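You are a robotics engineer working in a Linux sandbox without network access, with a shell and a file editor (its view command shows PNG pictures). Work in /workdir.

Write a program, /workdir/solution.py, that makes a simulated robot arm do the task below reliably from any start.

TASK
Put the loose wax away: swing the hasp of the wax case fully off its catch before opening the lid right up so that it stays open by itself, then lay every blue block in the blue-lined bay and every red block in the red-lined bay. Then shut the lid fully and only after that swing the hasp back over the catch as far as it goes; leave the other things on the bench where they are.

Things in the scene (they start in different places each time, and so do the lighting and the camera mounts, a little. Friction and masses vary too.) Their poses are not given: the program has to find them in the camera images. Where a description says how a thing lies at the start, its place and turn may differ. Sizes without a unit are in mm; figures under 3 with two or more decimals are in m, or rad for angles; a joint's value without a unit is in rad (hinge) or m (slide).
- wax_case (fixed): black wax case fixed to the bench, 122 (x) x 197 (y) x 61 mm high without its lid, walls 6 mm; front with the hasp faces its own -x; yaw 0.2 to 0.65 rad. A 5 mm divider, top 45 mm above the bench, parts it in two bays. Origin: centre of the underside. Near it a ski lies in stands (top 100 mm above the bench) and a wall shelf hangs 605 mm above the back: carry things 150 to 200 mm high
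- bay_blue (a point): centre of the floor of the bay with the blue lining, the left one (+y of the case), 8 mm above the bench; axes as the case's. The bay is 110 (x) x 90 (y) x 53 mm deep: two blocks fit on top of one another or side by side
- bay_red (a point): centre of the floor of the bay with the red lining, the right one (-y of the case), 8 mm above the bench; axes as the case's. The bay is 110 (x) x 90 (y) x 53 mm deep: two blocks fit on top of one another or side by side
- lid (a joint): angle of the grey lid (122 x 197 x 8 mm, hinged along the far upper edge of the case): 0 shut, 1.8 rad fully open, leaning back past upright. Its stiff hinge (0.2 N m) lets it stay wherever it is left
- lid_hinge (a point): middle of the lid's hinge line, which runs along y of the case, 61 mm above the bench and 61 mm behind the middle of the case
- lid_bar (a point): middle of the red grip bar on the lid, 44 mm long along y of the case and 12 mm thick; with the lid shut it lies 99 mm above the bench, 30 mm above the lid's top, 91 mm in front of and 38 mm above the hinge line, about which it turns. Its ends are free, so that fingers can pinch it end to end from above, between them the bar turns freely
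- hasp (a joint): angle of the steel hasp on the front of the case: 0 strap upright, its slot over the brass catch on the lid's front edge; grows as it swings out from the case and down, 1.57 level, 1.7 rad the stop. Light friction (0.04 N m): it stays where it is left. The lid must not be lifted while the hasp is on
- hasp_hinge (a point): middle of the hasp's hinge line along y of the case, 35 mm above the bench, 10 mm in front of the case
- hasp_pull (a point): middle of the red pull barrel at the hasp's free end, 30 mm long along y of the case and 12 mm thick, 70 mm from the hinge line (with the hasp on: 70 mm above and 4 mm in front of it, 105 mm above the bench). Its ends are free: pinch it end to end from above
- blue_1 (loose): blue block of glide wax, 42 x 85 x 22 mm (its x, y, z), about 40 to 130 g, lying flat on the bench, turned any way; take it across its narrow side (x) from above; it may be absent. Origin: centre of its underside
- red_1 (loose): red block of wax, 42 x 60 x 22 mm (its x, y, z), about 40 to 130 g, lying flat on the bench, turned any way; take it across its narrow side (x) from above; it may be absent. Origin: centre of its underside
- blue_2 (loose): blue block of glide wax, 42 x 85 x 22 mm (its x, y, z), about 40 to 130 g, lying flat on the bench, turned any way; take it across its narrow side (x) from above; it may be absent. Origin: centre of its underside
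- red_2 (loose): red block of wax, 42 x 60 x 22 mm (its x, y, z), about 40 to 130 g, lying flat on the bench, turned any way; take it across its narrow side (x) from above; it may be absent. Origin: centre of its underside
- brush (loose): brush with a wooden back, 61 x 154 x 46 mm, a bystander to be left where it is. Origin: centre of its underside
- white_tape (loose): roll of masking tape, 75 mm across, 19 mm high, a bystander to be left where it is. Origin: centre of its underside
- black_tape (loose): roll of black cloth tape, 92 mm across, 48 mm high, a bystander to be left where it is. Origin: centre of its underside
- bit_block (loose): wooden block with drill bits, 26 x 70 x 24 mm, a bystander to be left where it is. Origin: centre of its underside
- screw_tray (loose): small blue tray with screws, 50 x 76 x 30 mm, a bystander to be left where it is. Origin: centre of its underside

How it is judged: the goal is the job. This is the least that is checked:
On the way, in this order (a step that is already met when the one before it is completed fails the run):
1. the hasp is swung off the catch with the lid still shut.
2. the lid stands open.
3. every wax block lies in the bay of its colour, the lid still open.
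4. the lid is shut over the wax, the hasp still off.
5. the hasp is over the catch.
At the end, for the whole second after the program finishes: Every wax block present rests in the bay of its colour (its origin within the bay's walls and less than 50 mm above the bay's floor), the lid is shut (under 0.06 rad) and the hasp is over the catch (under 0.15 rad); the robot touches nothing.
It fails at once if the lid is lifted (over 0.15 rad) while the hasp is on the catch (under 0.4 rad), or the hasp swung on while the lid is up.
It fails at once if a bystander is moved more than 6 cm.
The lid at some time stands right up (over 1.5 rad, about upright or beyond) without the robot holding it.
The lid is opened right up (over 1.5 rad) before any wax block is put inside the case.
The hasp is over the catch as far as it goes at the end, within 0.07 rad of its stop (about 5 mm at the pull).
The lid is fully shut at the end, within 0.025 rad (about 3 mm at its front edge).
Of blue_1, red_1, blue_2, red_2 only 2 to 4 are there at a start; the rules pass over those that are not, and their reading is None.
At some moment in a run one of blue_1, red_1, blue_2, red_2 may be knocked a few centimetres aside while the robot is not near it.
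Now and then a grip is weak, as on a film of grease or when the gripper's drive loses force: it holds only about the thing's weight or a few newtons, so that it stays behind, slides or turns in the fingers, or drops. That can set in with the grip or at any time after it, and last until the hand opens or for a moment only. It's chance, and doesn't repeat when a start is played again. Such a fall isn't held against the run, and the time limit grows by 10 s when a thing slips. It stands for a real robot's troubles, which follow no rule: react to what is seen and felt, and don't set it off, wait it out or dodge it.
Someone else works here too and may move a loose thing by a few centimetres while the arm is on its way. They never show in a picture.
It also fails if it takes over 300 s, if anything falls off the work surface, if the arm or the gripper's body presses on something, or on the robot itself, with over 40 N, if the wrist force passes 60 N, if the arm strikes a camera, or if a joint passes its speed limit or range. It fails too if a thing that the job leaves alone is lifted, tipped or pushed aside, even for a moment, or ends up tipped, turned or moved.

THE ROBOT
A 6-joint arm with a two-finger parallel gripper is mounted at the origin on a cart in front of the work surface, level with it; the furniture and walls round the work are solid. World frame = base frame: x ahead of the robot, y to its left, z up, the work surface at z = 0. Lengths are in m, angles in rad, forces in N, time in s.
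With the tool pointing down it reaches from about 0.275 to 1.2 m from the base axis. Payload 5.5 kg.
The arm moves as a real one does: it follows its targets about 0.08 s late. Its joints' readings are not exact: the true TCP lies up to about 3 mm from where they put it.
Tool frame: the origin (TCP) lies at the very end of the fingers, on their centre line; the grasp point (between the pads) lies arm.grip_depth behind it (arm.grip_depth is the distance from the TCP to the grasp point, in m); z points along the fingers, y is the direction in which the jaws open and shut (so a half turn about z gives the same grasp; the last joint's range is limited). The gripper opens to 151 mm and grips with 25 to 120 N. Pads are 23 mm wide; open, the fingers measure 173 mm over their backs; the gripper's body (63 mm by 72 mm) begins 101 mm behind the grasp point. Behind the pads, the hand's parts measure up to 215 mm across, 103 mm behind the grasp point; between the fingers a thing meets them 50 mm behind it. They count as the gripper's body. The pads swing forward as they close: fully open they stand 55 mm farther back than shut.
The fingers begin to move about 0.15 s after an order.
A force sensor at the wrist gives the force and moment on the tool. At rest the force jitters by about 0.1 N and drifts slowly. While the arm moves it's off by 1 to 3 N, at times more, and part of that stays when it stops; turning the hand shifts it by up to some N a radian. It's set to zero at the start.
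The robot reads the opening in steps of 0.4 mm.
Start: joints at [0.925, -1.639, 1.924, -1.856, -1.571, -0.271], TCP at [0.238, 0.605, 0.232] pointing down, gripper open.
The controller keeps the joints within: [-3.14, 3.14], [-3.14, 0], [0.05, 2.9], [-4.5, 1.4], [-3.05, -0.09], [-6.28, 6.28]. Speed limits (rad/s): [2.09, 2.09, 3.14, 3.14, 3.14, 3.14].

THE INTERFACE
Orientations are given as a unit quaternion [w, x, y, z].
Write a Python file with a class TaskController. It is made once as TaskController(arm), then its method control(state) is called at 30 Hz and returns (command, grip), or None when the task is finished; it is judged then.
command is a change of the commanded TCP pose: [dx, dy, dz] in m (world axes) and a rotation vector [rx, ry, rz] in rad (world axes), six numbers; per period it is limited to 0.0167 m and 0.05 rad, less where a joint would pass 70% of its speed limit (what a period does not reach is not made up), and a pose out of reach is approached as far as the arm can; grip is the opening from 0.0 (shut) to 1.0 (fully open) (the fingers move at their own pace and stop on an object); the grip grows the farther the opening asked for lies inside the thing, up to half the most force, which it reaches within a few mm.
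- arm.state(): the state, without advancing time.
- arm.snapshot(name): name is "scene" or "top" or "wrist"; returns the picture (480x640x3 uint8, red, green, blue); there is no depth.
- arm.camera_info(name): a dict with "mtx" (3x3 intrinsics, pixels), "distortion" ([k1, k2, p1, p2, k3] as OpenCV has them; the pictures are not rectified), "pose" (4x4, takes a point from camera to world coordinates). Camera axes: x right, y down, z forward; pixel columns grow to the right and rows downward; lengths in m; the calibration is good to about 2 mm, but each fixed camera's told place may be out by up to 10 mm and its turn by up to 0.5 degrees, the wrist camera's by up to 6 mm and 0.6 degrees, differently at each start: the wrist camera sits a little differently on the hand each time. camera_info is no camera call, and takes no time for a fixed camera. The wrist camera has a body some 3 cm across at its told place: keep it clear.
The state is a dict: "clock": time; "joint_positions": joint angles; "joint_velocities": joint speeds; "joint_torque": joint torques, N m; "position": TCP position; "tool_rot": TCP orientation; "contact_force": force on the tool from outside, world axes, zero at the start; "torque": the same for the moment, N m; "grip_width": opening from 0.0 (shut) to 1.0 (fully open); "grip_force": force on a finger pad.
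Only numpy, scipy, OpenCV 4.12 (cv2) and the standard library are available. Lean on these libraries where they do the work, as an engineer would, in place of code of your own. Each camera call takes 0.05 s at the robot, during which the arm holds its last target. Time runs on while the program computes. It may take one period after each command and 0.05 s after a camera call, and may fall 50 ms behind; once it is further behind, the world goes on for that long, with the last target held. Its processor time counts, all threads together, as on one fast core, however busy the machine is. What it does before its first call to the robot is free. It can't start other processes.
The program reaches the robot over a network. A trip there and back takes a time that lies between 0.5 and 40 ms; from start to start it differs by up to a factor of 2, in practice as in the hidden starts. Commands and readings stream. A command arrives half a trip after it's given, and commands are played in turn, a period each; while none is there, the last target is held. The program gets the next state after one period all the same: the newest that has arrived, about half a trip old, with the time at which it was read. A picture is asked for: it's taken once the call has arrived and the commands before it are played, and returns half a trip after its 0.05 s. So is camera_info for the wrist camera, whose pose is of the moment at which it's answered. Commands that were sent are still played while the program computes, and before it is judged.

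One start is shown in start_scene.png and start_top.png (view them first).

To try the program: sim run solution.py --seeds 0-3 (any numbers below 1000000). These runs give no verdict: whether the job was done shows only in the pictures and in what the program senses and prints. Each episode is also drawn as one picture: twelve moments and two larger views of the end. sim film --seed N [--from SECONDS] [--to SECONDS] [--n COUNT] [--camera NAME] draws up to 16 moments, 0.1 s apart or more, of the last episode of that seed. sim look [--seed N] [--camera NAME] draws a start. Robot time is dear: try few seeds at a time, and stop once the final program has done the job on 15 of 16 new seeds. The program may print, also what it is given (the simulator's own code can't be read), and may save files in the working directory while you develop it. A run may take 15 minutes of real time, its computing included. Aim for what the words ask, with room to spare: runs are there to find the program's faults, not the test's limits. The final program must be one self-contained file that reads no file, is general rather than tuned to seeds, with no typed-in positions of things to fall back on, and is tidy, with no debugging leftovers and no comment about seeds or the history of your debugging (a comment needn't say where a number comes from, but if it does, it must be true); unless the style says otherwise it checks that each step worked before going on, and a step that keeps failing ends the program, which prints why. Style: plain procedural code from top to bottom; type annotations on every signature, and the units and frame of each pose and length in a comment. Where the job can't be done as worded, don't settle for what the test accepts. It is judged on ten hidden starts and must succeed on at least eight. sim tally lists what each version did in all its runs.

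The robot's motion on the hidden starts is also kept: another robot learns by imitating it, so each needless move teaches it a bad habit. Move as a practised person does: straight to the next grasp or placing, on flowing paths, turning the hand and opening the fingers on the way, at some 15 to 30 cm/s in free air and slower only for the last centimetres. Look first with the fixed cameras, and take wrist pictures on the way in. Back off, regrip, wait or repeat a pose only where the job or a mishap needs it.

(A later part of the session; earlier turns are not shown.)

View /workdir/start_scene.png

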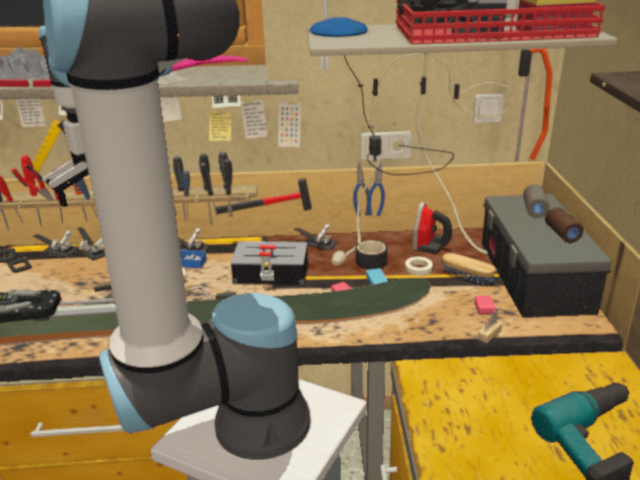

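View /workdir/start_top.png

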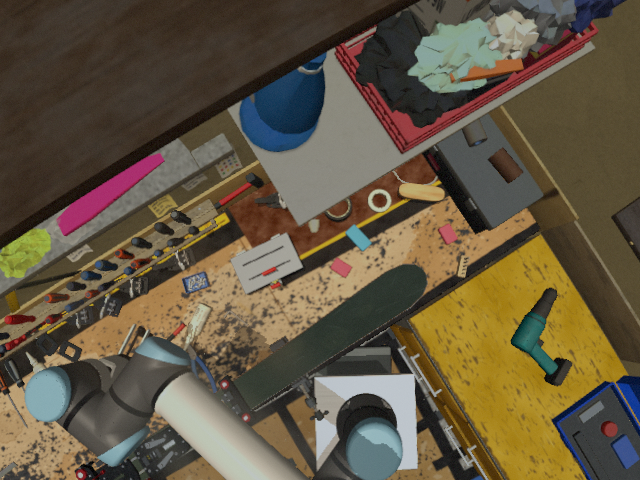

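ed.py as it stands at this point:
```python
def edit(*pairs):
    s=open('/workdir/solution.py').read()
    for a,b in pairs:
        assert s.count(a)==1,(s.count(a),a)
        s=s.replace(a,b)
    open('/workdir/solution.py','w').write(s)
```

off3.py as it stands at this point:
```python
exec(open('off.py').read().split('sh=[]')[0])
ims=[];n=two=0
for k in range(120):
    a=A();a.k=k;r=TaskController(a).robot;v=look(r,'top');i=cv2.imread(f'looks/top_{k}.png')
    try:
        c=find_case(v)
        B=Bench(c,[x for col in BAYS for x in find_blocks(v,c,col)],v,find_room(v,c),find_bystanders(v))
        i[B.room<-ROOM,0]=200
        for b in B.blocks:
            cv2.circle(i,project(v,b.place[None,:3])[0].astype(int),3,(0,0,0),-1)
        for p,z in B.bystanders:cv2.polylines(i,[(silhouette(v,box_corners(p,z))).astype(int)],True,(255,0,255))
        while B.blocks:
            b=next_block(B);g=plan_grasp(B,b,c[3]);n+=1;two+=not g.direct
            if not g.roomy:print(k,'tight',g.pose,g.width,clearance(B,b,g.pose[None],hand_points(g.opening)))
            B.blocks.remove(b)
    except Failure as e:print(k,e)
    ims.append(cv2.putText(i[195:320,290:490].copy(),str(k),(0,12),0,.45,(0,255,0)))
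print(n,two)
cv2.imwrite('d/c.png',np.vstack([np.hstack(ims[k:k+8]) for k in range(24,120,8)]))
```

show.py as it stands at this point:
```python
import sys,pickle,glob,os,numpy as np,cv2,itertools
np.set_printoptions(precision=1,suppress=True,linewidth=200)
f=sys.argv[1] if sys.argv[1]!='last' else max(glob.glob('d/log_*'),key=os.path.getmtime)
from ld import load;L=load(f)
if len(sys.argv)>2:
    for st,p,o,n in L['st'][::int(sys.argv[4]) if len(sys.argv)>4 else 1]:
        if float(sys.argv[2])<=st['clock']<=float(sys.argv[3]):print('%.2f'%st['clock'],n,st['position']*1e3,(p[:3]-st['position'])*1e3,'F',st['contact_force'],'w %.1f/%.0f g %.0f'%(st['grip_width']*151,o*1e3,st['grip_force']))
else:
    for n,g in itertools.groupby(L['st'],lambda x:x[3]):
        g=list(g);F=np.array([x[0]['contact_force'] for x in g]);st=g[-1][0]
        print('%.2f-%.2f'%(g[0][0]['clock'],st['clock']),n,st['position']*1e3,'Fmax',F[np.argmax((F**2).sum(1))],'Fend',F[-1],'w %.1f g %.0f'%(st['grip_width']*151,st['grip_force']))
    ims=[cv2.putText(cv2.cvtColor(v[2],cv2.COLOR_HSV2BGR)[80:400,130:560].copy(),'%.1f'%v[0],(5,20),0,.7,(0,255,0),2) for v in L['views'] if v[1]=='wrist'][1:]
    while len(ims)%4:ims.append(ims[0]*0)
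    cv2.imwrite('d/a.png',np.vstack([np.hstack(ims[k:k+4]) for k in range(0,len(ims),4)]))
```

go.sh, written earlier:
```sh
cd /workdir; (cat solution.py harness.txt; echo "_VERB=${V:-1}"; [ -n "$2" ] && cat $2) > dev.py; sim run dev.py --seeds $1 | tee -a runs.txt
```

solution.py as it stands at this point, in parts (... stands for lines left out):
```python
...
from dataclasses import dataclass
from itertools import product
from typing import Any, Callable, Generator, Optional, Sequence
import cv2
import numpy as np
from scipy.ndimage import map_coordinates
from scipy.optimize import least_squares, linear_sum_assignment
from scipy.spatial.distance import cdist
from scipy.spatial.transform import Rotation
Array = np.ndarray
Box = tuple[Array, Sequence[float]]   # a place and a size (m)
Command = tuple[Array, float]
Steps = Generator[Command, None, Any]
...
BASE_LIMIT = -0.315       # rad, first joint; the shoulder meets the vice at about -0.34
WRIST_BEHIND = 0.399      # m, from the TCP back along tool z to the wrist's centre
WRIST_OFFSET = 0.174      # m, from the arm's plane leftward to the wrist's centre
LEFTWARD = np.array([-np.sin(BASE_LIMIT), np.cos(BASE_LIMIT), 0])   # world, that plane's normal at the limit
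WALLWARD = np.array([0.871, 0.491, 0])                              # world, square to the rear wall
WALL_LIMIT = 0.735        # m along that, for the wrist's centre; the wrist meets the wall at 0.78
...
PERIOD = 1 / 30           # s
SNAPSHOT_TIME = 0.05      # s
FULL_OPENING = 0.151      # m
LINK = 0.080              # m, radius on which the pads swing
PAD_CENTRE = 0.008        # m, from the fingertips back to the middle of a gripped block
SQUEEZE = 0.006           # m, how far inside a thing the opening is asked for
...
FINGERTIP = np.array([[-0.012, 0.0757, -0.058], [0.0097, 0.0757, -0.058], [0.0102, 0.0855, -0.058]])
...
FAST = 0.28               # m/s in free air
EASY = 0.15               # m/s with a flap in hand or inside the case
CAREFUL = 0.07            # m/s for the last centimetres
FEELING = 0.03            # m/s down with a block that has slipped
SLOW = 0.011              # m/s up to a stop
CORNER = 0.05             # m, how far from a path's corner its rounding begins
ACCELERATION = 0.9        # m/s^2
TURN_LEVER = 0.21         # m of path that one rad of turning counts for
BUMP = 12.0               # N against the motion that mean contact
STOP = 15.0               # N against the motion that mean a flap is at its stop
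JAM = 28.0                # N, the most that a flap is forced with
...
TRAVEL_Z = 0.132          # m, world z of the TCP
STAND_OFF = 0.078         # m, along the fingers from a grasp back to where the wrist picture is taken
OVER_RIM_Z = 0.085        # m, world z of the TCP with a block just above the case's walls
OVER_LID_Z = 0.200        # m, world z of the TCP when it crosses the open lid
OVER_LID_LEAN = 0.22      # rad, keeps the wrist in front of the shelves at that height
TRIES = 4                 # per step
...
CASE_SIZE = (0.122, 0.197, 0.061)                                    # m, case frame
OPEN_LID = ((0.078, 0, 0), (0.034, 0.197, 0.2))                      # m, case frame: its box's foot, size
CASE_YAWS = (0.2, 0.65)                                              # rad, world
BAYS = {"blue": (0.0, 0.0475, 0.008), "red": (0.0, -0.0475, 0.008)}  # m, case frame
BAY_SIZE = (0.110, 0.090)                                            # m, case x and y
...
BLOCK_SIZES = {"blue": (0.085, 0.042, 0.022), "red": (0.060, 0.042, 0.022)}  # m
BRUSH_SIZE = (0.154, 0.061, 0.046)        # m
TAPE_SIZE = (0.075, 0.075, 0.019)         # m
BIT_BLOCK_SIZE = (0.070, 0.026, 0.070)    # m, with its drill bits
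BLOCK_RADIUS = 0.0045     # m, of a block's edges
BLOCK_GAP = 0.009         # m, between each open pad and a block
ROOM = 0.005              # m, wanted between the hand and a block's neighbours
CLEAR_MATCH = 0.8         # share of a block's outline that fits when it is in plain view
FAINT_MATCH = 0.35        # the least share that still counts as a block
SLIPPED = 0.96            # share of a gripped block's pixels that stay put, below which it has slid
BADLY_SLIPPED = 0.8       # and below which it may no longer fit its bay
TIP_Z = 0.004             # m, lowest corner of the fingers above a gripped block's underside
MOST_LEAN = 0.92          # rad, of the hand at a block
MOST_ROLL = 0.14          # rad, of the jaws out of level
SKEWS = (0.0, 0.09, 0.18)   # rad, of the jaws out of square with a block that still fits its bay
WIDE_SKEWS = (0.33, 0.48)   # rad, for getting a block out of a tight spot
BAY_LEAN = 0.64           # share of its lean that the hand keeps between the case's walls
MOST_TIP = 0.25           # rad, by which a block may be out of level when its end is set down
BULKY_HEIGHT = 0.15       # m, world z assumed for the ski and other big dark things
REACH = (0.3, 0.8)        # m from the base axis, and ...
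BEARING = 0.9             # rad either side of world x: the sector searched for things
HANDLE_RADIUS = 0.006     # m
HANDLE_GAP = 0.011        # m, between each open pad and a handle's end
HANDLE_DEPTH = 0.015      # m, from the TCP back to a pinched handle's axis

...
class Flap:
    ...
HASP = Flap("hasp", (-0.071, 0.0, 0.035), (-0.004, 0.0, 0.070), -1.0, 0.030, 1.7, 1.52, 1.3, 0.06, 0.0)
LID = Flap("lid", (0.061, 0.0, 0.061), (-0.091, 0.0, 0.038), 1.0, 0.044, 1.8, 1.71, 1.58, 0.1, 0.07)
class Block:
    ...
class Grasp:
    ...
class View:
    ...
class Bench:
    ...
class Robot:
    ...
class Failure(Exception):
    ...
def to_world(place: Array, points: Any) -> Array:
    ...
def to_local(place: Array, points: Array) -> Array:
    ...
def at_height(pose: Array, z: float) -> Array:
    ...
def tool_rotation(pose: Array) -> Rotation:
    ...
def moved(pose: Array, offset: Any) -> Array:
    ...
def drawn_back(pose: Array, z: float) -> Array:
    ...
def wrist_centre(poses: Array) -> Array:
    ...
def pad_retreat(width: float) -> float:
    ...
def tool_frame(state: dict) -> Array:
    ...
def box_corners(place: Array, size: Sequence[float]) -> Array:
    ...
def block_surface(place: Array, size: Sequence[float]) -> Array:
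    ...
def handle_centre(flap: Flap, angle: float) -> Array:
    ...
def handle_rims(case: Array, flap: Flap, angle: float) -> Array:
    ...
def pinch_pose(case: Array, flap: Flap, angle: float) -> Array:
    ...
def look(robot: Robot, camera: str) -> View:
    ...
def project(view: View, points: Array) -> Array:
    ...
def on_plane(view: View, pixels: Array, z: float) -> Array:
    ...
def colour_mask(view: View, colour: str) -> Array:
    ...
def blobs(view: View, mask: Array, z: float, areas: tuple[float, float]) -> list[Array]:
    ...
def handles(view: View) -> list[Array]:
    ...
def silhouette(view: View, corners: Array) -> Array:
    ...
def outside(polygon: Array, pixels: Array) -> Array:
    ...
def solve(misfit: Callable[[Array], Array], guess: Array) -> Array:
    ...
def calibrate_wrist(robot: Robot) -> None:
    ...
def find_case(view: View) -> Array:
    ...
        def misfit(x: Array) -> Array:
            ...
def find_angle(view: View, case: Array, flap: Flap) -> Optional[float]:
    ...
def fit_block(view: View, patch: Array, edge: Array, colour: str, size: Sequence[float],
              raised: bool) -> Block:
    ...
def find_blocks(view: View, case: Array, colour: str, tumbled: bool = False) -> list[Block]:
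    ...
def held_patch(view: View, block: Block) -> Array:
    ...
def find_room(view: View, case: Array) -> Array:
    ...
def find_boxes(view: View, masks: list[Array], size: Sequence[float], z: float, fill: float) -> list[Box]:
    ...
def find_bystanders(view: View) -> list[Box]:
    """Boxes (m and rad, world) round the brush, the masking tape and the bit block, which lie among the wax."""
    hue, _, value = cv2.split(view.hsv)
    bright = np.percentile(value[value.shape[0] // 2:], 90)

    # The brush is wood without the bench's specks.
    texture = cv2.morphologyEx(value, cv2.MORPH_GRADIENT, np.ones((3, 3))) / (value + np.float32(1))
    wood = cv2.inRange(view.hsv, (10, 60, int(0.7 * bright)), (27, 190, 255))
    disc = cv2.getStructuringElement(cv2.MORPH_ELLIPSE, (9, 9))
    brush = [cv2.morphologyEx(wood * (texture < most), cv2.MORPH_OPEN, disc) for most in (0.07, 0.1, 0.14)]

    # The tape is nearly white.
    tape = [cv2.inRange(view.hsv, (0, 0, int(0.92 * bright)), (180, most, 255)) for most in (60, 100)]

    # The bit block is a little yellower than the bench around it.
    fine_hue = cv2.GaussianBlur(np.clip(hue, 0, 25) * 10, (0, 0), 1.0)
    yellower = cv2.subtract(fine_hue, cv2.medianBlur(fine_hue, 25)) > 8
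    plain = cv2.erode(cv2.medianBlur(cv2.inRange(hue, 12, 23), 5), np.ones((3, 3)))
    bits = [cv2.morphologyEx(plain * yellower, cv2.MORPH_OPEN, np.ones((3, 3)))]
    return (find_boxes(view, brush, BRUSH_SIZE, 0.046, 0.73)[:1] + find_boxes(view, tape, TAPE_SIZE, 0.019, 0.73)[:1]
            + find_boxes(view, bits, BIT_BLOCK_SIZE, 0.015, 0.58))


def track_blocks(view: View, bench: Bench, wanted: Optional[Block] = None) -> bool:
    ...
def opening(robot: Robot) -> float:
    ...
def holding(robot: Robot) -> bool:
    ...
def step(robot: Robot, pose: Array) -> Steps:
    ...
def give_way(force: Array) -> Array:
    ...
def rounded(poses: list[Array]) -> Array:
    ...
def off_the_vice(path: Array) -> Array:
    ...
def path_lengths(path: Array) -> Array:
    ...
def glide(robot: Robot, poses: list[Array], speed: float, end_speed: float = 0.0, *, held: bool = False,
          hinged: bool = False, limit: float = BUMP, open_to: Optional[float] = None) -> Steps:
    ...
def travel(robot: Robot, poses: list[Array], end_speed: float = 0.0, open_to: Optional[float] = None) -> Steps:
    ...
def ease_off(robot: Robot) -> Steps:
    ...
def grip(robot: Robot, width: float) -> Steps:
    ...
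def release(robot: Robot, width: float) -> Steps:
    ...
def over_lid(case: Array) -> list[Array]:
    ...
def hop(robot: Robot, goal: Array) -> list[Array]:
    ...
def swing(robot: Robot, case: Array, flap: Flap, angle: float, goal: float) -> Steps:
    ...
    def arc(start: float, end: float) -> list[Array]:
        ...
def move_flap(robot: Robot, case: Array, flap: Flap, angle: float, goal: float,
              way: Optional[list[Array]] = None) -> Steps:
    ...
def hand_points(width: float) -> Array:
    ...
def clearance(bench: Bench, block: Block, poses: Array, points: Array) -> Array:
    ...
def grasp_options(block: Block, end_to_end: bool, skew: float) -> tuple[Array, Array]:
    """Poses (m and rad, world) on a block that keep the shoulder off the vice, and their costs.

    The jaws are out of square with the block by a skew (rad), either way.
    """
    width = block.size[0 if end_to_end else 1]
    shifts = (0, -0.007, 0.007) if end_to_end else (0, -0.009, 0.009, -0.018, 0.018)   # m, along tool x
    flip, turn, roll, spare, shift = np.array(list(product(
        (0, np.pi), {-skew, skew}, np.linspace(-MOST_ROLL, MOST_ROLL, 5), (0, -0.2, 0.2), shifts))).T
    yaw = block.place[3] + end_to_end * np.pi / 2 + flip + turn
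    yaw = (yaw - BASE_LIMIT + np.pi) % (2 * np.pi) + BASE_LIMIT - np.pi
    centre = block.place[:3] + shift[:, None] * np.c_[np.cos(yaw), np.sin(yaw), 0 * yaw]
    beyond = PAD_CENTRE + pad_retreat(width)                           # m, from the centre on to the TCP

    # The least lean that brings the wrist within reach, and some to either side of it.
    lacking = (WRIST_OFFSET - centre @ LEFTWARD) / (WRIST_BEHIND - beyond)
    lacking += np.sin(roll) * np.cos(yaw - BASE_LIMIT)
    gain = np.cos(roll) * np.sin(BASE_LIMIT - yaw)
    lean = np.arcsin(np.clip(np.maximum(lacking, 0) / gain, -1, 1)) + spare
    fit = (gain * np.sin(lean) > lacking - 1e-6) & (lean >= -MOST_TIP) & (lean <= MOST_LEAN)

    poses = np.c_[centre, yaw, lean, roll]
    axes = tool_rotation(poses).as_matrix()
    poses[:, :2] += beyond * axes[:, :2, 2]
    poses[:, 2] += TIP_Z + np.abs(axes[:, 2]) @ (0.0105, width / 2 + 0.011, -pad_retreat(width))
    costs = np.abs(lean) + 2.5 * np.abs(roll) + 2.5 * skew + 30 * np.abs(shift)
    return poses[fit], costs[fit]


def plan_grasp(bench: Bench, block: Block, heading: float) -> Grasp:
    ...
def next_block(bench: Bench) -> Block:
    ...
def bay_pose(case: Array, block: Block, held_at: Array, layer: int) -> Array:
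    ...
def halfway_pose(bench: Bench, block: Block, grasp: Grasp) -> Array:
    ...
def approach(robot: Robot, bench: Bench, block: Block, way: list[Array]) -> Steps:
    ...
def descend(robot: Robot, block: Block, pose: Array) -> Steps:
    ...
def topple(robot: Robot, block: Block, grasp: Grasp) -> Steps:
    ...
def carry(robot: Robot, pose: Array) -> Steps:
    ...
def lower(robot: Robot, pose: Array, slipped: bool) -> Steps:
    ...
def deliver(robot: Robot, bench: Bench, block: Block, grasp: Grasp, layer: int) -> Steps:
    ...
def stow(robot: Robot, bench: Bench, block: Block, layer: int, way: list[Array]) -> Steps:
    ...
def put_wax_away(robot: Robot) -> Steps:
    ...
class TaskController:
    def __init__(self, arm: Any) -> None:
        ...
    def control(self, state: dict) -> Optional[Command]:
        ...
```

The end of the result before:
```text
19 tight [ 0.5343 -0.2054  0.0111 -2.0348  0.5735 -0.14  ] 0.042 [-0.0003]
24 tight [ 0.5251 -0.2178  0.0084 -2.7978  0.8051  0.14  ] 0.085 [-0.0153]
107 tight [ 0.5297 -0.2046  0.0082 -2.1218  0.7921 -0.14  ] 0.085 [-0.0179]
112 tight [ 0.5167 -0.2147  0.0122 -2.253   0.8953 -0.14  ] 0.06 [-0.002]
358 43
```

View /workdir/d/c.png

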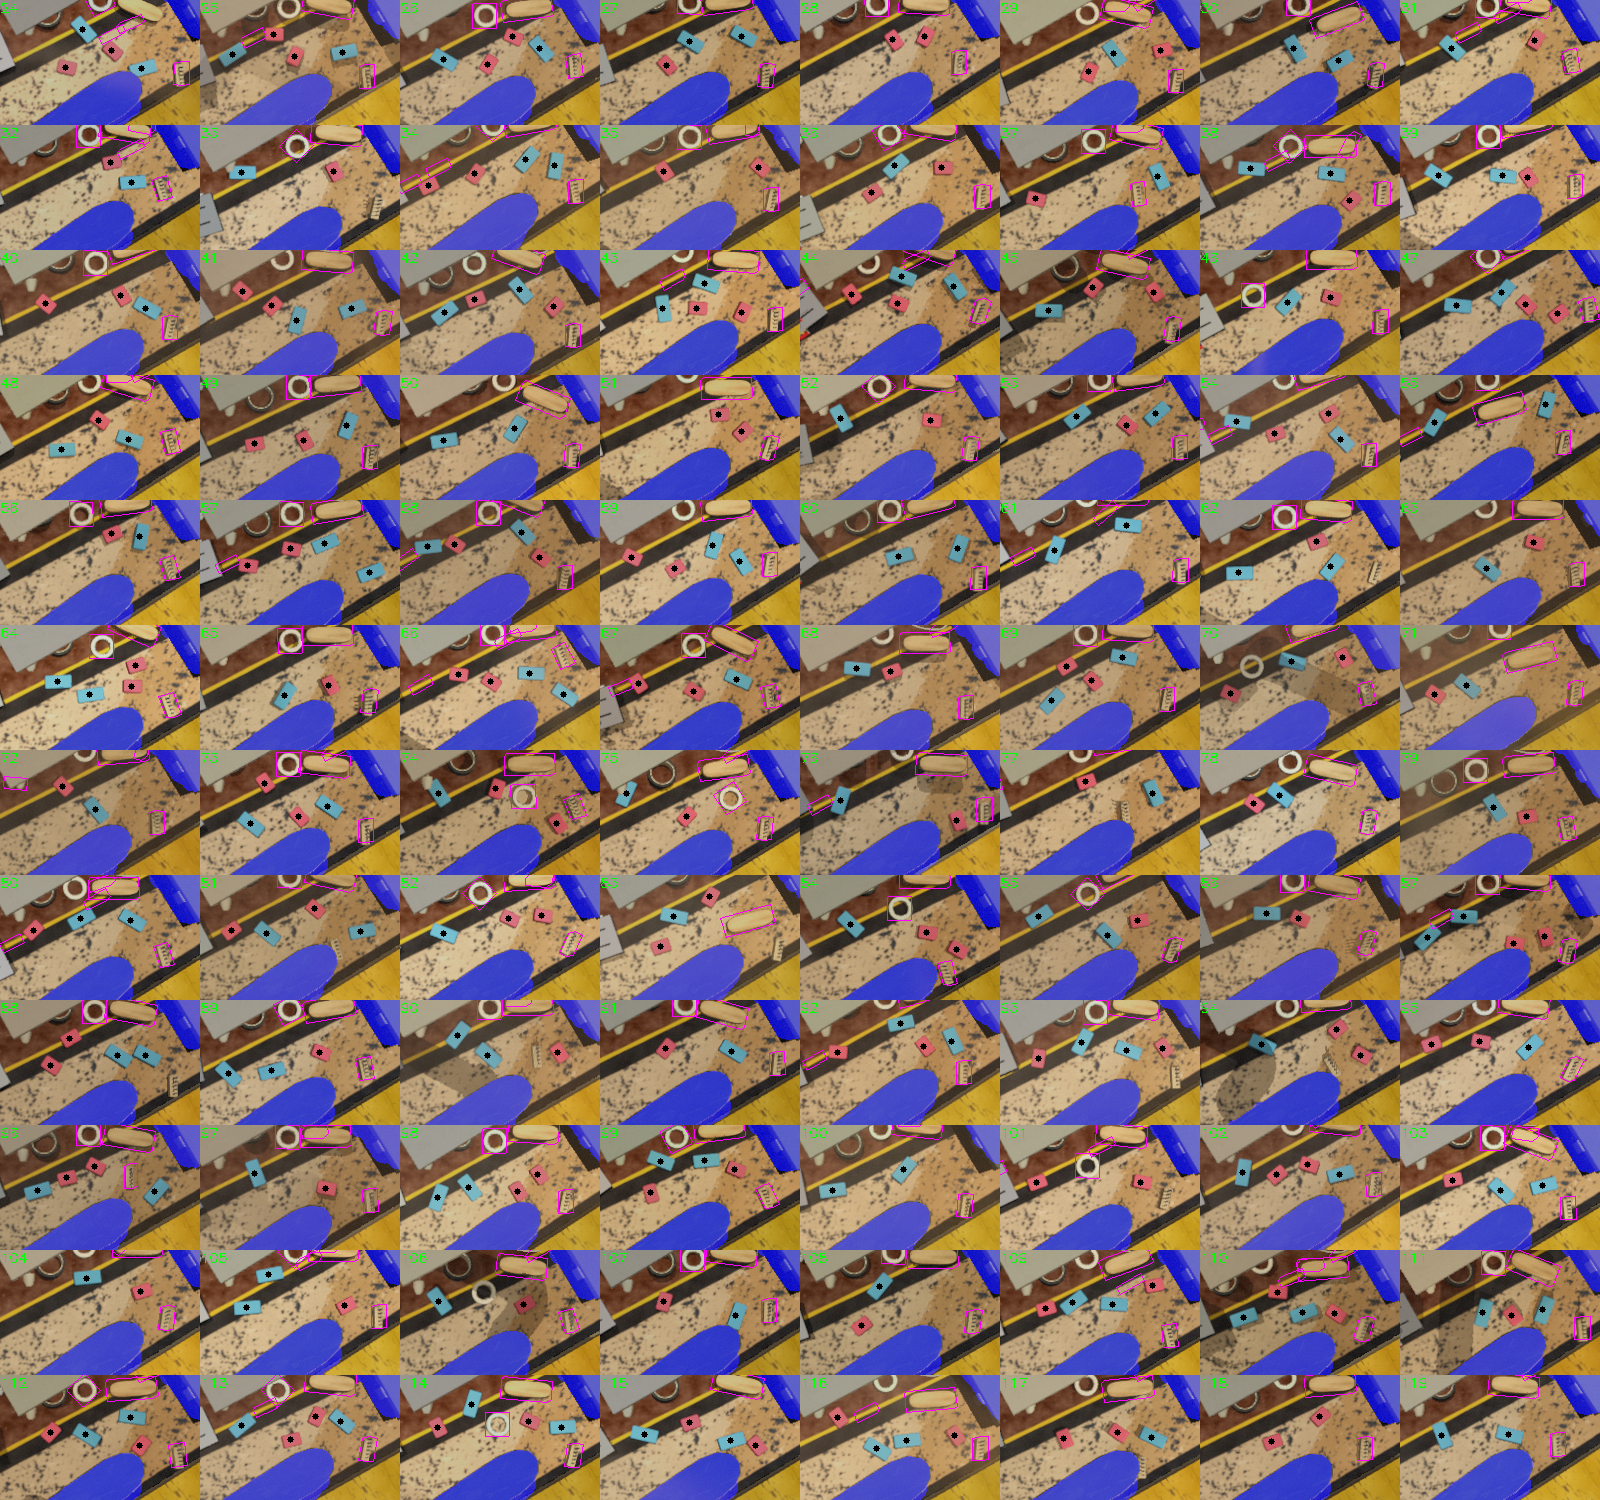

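```bash
cd /workdir; python3 - <<'E'
from ed import edit
edit(("""    yellower = cv2.subtract(fine_hue, cv2.medianBlur(fine_hue, 25)) > 8
    plain = cv2.erode(cv2.medianBlur(cv2.inRange(hue, 12, 23), 5), np.ones((3, 3)))
    bits = [cv2.morphologyEx(plain * yellower, cv2.MORPH_OPEN, np.ones((3, 3)))]
""","""    around = cv2.medianBlur(fine_hue, 35)
    pale = cv2.erode(cv2.medianBlur(cv2.inRange(view.hsv, (12, 0, 0), (23, 160, 255)), 5), np.ones((4, 4)))
    yellower = cv2.subtract(fine_hue, around) & pale & cv2.inRange(around, 140, 195)
    bits = [cv2.morphologyEx(cv2.inRange(yellower, least, 255), cv2.MORPH_OPEN, np.ones((3, 3)))
            for least in (5, 8, 11)]
"""),("0.015, 0.58))","0.015, 0.58)[:2])"),
("BULKY_HEIGHT = 0.15 ","BULKY_HEIGHT = 0.12 "),
("shifts = (0, -0.007, 0.007) if end_to_end else (0, -0.009, 0.009, -0.018, 0.018)   # m, along tool x","shifts = np.linspace(-1, 1, 3) * 0.008 if end_to_end else np.linspace(-0.32, 0.32, 7) * block.size[0]   # m, tool x"))
E
python3 off3.py;  V=0 bash go.sh 1,2,6,9
```

View /workdir/d/c.png

```text
19 tight [ 0.5343 -0.2054  0.0111 -2.0348  0.5735 -0.14  ] 0.042 [-0.0003]
24 tight [ 0.5261 -0.2174  0.0083 -2.7978  0.8013  0.14  ] 0.085 [-0.0146]
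107 tight [ 0.5297 -0.2046  0.0082 -2.1218  0.7921 -0.14  ] 0.085 [-0.0179]
112 tight [ 0.5167 -0.2147  0.0122 -2.253   0.8953 -0.14  ] 0.06 [-0.002]
358 41
seed 1: ran (31.86 s, 0.14 s of it while the program computed)
  peaks (forces smoothed over 0.04 s; joint_speed as a share of its limit): {'wrist_N': 28.61, 'joint_speed': 0.47}
  printed:
    /workdir/d/log_20324817257.pkl
    0.01 find_case [0.4494 0.3102 0.     0.6488]
    1.75 find_case [0.4549 0.2972 0.     0.6268]
    3.58 find_angle ('hasp', 1.51)
    6.43 find_angle ('lid', 1.67)
    A red block did not get to its bay; taking it again.
    26.95 find_angle ('lid', np.float64(0.0))
    30.05 find_angle ('hasp', 0.01)
seed 2: stopped at 17.08 s: the force at the wrist passed 60 N (17.08 s, 0.17 s of it while the program computed)
  peaks (forces smoothed over 0.04 s; joint_speed as a share of its limit): {'wrist_N': 67.25, 'joint_speed': 0.45}; upsets: ['blue_1 was moved 19 mm at 8.3 s']
  printed:
    /workdir/d/log_20324821844.pkl
    0.01 find_case [0.4743 0.2916 0.     0.2499]
    1.75 find_case [0.463  0.2869 0.     0.2371]
    3.58 find_angle ('hasp', 1.49)
    6.44 find_angle ('lid', 1.67)
seed 6: ran (42.85 s, 0.12 s of it while the program computed)
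  peaks (forces smoothed over 0.04 s; joint_speed as a share of its limit): {'wrist_N': 30.58, 'joint_speed': 0.64}; upsets: ['blue_1 knocked at 21.8 s']
  printed:
    /workdir/d/log_20324937111.pkl
    0.01 find_case [0.5003 0.3422 0.     0.3732]
    1.68 find_case [0.4983 0.3448 0.     0.369 ]
    3.51 find_angle ('hasp', 1.51)
    6.38 find_angle ('lid', 1.67)
    24.92 halfway_pose [ 0.431  0.104  0.012 -1.202  0.806 -0.14 ]
    37.85 find_angle ('lid', np.float64(0.0))
    41.04 find_angle ('hasp', 0.01)
seed 9: stopped at 31.52 s: the arm or the gripper's body pressed on something with over 40 N (gripper body on ski_c13) (31.52 s, 0.19 s of it while the program computed)
  peaks (forces smoothed over 0.04 s; joint_speed as a share of its limit): {'wrist_N': 53.85, 'joint_speed': 0.4}; upsets: ['blue_1 was moved 22 mm at 15.1 s']
  printed:
    /workdir/d/log_20324820406.pkl
    0.01 find_case [0.5408 0.3408 0.     0.5433]
    1.82 find_case [0.5283 0.3355 0.     0.5459]
    3.68 find_angle ('hasp', 1.49)
    6.58 find_angle ('lid', 1.65)
    25.83 plan_grasp [ 0.498 -0.23   0.009 -2.383  0.867 -0.14 ] w85 False False
    25.83 plan_grasp [ 0.498 -0.23   0.009 -2.383  0.867 -0.14 ] w85 False False
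    29.32 plan_grasp [ 0.505 -0.22   0.008 -2.293  0.755 -0.14 ] w85 False False
    30.64 halfway_pose [ 0.468  0.088  0.008 -1.025  0.755 -0.14 ]
seed 1 drawn, picture: /workdir/pics/film_17_1.png
seed 2 drawn, picture: /workdir/pics/film_17_2.png
seed 6 drawn, picture: /workdir/pics/film_17_6.png
seed 9 drawn, picture: /workdir/pics/film_17_9.png
4 run
```

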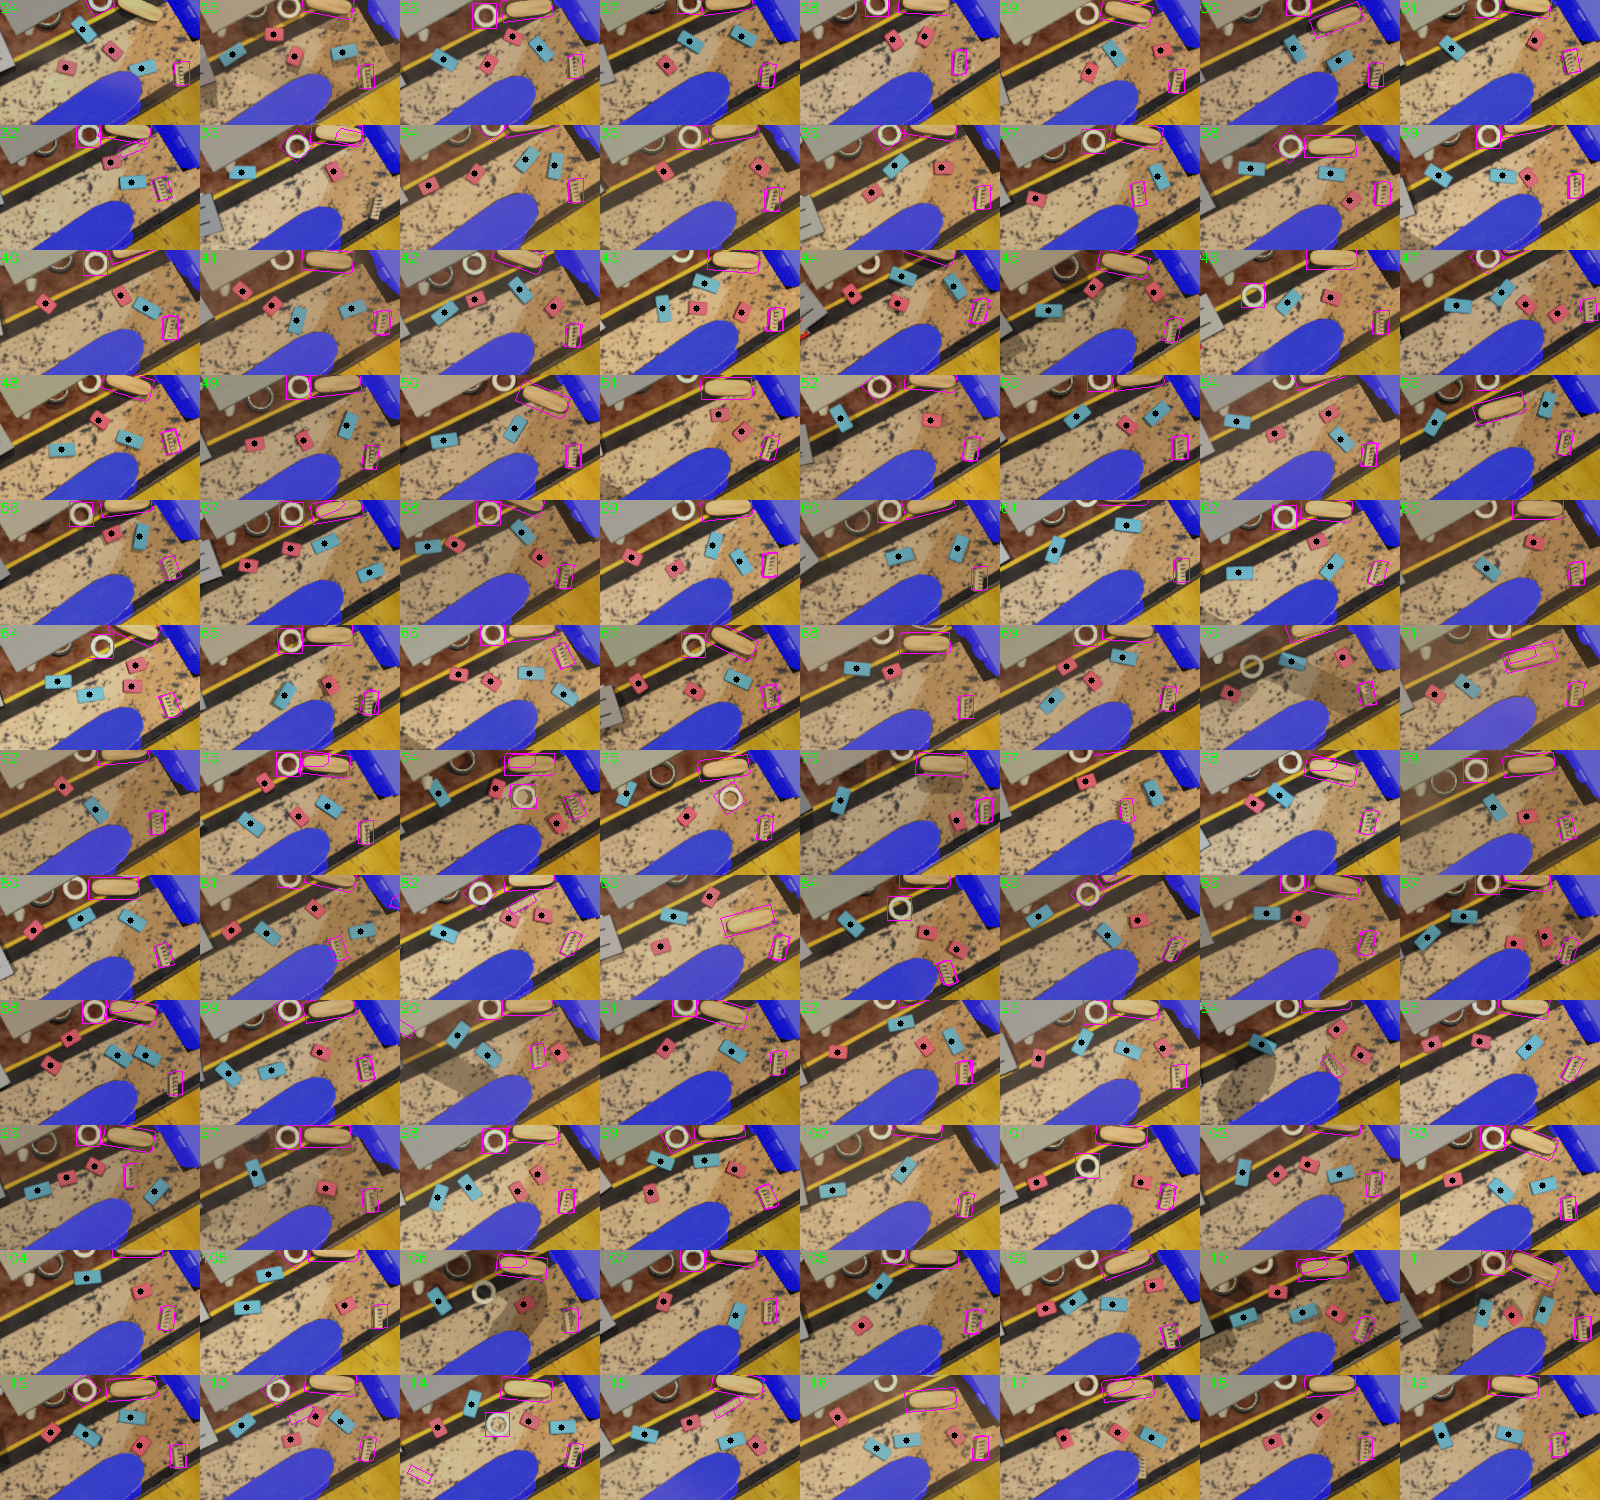

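```bash
cd /workdir; python3 show.py d/log_20324821844.pkl 14.2 14.8 3| cut -c1-150; python3 show.py d/log_20324821844.pkl 16.6 17.2 | cut -c1-150; python3 show.py d/log_20324820406.pkl 30.5 31.6 3| cut -c1-150;  python3 show.py d/log_20324817257.pkl | sed -n 16,36p; cp $(sim film --seed 2 --from 12.5 --to 17.08 --n 12 --camera wrist | grep -o '/workdir.*png') d/a.png;  cp $(sim film --seed 9 --from 29.3 --to 31.5 --n 4 --camera wrist | grep -o '/workdir.*png') d/b.png
```

View /workdir/d/a.png

View /workdir/d/b.png

```text
14.22 stow/descend/glide/step [633.5 -40.9  88.6] [  0.1  -0.1 -12.2] F [-0.8 -1.4 -2.1] w 60.1/60 g 0
14.39 stow/descend/glide/step [633.8 -41.   76.5] [ -1.2   0.6 -14.4] F [ 0.3 -1.3  2.2] w 60.1/60 g 0
14.49 stow/descend/glide/step [633.1 -40.6  63.7] [ -1.3   0.3 -16.5] F [ 0.  -0.8  0.3] w 60.1/60 g 0
14.59 stow/descend/glide/step [631.9 -40.4  48.4] [ -0.9  -0.2 -15.2] F [-1.3  0.3  0.8] w 60.1/60 g 0
14.69 stow/descend/glide/step [630.9 -40.5  34.9] [-0.1 -0.3 -7.5] F [-0.5 -0.8 -2. ] w 60.1/60 g 0
14.79 stow/descend/glide/step [630.6 -40.7  27.7] [-0.2 -0.3 -7.4] F [-1.  -0.7  0.4] w 60.1/60 g 0
16.62 stow/deliver/carry/glide/step [569.9  70.9 132. ] [-14.2  26.8   0. ] F [-1.  -0.4 -1.6] w 39.4/36 g 64
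16.65 stow/deliver/carry/glide/step [565.5  79.1 132. ] [-14.2  26.8   0. ] F [-0.1 -1.1 -0.8] w 39.4/36 g 64
16.68 stow/deliver/carry/glide/step [561.2  87.4 132. ] [-14.2  26.8   0. ] F [-2.1 -0.6 -1.7] w 39.4/36 g 64
16.72 stow/deliver/carry/glide/step [556.8  95.6 132. ] [-14.2  26.8   0. ] F [-1.7 -1.8 -0.7] w 39.4/36 g 64
16.75 stow/deliver/carry/glide/step [552.4 103.9 132. ] [-14.2  26.8   0. ] F [-1.8 -1.5  0.2] w 39.4/36 g 64
16.78 stow/deliver/carry/glide/step [548.  112.1 132. ] [-14.2  26.8   0. ] F [-2.  -1.6 -1.4] w 39.4/36 g 64
16.82 stow/deliver/carry/glide/step [543.7 120.4 132. ] [-14.2  26.8   0. ] F [-1.9 -1.3 -0. ] w 39.4/36 g 64
16.85 stow/deliver/carry/glide/step [539.3 128.6 132. ] [-14.2  26.8   0. ] F [-0.3 -1.5 -0.7] w 39.4/36 g 64
16.88 stow/deliver/carry/glide/step [535.  136.8 132. ] [-14.3  26.8  -0. ] F [-1.  -1.7  0.4] w 39.4/36 g 64
16.92 stow/deliver/carry/glide/step [530.6 145.1 132. ] [-14.3  26.8   0. ] F [-0.  -2.1  1.4] w 39.4/36 g 64
16.95 stow/deliver/carry/glide/step [526.2 153.3 132. ] [-14.3  26.8   0. ] F [ 0.2 -1.2 -0.3] w 39.4/36 g 64
16.98 stow/deliver/carry/glide/step [521.8 161.6 132. ] [-14.3  26.8   0. ] F [-0.7 -1.3 -2.1] w 39.4/36 g 64
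17.02 stow/deliver/carry/glide/step [517.4 169.8 132. ] [-14.2  26.8   0. ] F [ 1.4 -0.1 -1.9] w 39.4/36 g 64
17.05 stow/deliver/carry/glide/ease_off/step [513.9 175.7 132.3] [-5.3 10.4 -0.2] F [ 14.7 -64.1  -1. ] w 39.4/36 g 82
30.51 stow/grip/step [ 505.3 -219.8    7.8] [0.1 0.  0. ] F [-3.5  2.1 -0.1] w 92.6/79 g 0
30.61 stow/grip/step [ 505.8 -220.2    8.5] [-0.5  0.4 -0.7] F [-3.8  3.9 14.6] w 83.5/79 g 65
30.77 stow/deliver/carry/glide/step [ 505.7 -220.1    8.7] [-0.4  0.4  5.1] F [-1.8  1.   4.3] w 83.5/79 g 68
30.88 stow/deliver/carry/glide/step [ 505.  -219.6   13.2] [ 0.4 -0.2 15.6] F [-3.4  1.8 -2.6] w 83.1/79 g 69
30.98 stow/deliver/carry/glide/step [ 504.8 -219.6   27.2] [ 0.5 -0.2 25.6] F [-3.3  0.2 -9.8] w 83.1/79 g 72
31.07 stow/deliver/release/step [ 506.7 -220.1   46.4] [ -0.5   0.4 -12.9] F [-3.2  2.6 14.8] w 82.0/103 g 98
31.18 stow/deliver/release/step [ 506.9 -220.    35.7] [-0.7  0.3 -2.1] F [17.7  7.3  5.1] w 82.0/103 g 97
31.27 stow/travel/glide/step [ 507.3 -220.1   34. ] [-1.1  0.3  0.5] F [-0.8  2.6  2.9] w 87.1/103 g 0
31.38 stow/travel/glide/step [ 506.1 -219.7   34.6] [ 0.1 -0.1  8.9] F [-3.6  2.2 -1.2] w 102.1/103 g 0
31.48 stow/travel/glide/step [ 505.8 -219.6   42.6] [ 0.4 -0.1 19. ] F [-3.2  1.7 -1.3] w 103.1/103 g 0
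12.81-15.69 stow/approach/travel/glide/step [ 614.  -168.9   90.4] Fmax [-5.6  6.8 -1.9] Fend [-2.7  5.9 -4.1] w 60.1 g 0
15.72-16.55 stow/descend/glide/step [ 598.6 -196.4   11.7] Fmax [-5.1  6.7 -3.2] Fend [-3.6  6.8 -1.4] w 60.1 g 0
16.58-16.95 stow/grip/step [ 597.7 -199.2    6.7] Fmax [-6.4  8.8 17. ] Fend [-3.3  6.7  4.8] w 39.4 g 62
16.98-17.57 stow/deliver/carry/glide/step [ 597.8 -198.9   84.3] Fmax [-3.8  7.4 -3.9] Fend [-3.5  6.8  0.5] w 36.1 g 0
17.61-17.77 stow/deliver/release/step [ 597.3 -198.4   92.1] Fmax [-3.5  7.3 -1.2] Fend [-3.6  6.9 -1.2] w 36.4 g 0
17.81-18.18 stow/approach/travel/glide/step [ 607.9 -177.6   81.6] Fmax [-2.9  7.4 -0.8] Fend [-2.9  7.4 -0.8] w 60.1 g 0
18.21-19.04 stow/descend/glide/step [ 599.  -194.7   11.7] Fmax [-2.4  8.4 -1.6] Fend [-3.8  6.5 -1.2] w 60.1 g 0
19.07-19.44 stow/grip/step [ 598.1 -197.3    6.7] Fmax [-6.2  8.4 16.8] Fend [-3.   7.   4.6] w 39.4 g 62
19.48-22.23 stow/deliver/carry/glide/step [484.  263.1  96.4] Fmax [-2.9  7.   4.6] Fend [-1.3  0.1 -2.5] w 39.4 g 61
22.27-22.89 stow/deliver/lower/glide/step [483.5 264.3  25.4] Fmax [-2.6 -1.3 -2.8] Fend [-1.6 -0.7 -1. ] w 39.4 g 61
22.93-23.09 stow/deliver/release/step [483.4 264.3  19.7] Fmax [-2.2 -1.  -2. ] Fend [-2.6 -0.6 -1.1] w 40.1 g 48
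23.12-24.55 move_flap/travel/glide/step [546.5 363.6 141.6] Fmax [-3.6 -3.2 -1. ] Fend [-1.2 -0.6 -2.5] w 66.0 g 0
24.58-24.95 move_flap/grip/step [546.4 363.  131.3] Fmax [ 1.3 -0.2  4.1] Fend [ 1.4 -2.3  1.5] w 41.2 g 63
24.98-26.68 move_flap/swing/glide/step [431.3 279.7  82.9] Fmax [  6.3   2.5 -12.4] Fend [-2.3  2.2 12.6] w 41.2 g 66
26.72-26.72 move_flap/swing/glide/ease_off/step [431.4 279.7  82.8] Fmax [-7.6  1.  21.2] Fend [-7.6  1.  21.2] w 41.2 g 66
26.75-26.92 move_flap/release/step [431.5 279.9  83.1] Fmax [-10.5   0.3  27.2] Fend [-3.3  1.3  2.4] w 41.9 g 51
26.95-27.95 move_flap/travel/glide/step [340.1 214.3  29.3] Fmax [-3.4 -2.8  3.4] Fend [-1.9 -1.4 -1.7] w 52.1 g 0
27.98-28.35 move_flap/grip/step [340.6 214.4  19.5] Fmax [-1.7 -0.5 -2.1] Fend [-1.9 -0.6  0.3] w 26.6 g 62
28.38-29.78 move_flap/swing/glide/step [395.4 254.1  91.7] Fmax [-22.9 -14.8  16.2] Fend [-11.1  -8.1   6.5] w 26.6 g 63
29.82-29.82 move_flap/swing/glide/ease_off/step [395.5 254.2  91.7] Fmax [-15.  -10.4  11.2] Fend [-15.  -10.4  11.2] w 26.6 g 64
29.85-30.02 move_flap/release/step [395.2 253.8  91.6] Fmax [-17.7 -12.   14.6] Fend [-6.2 -5.1 -1.7] w 27.3 g 52
```

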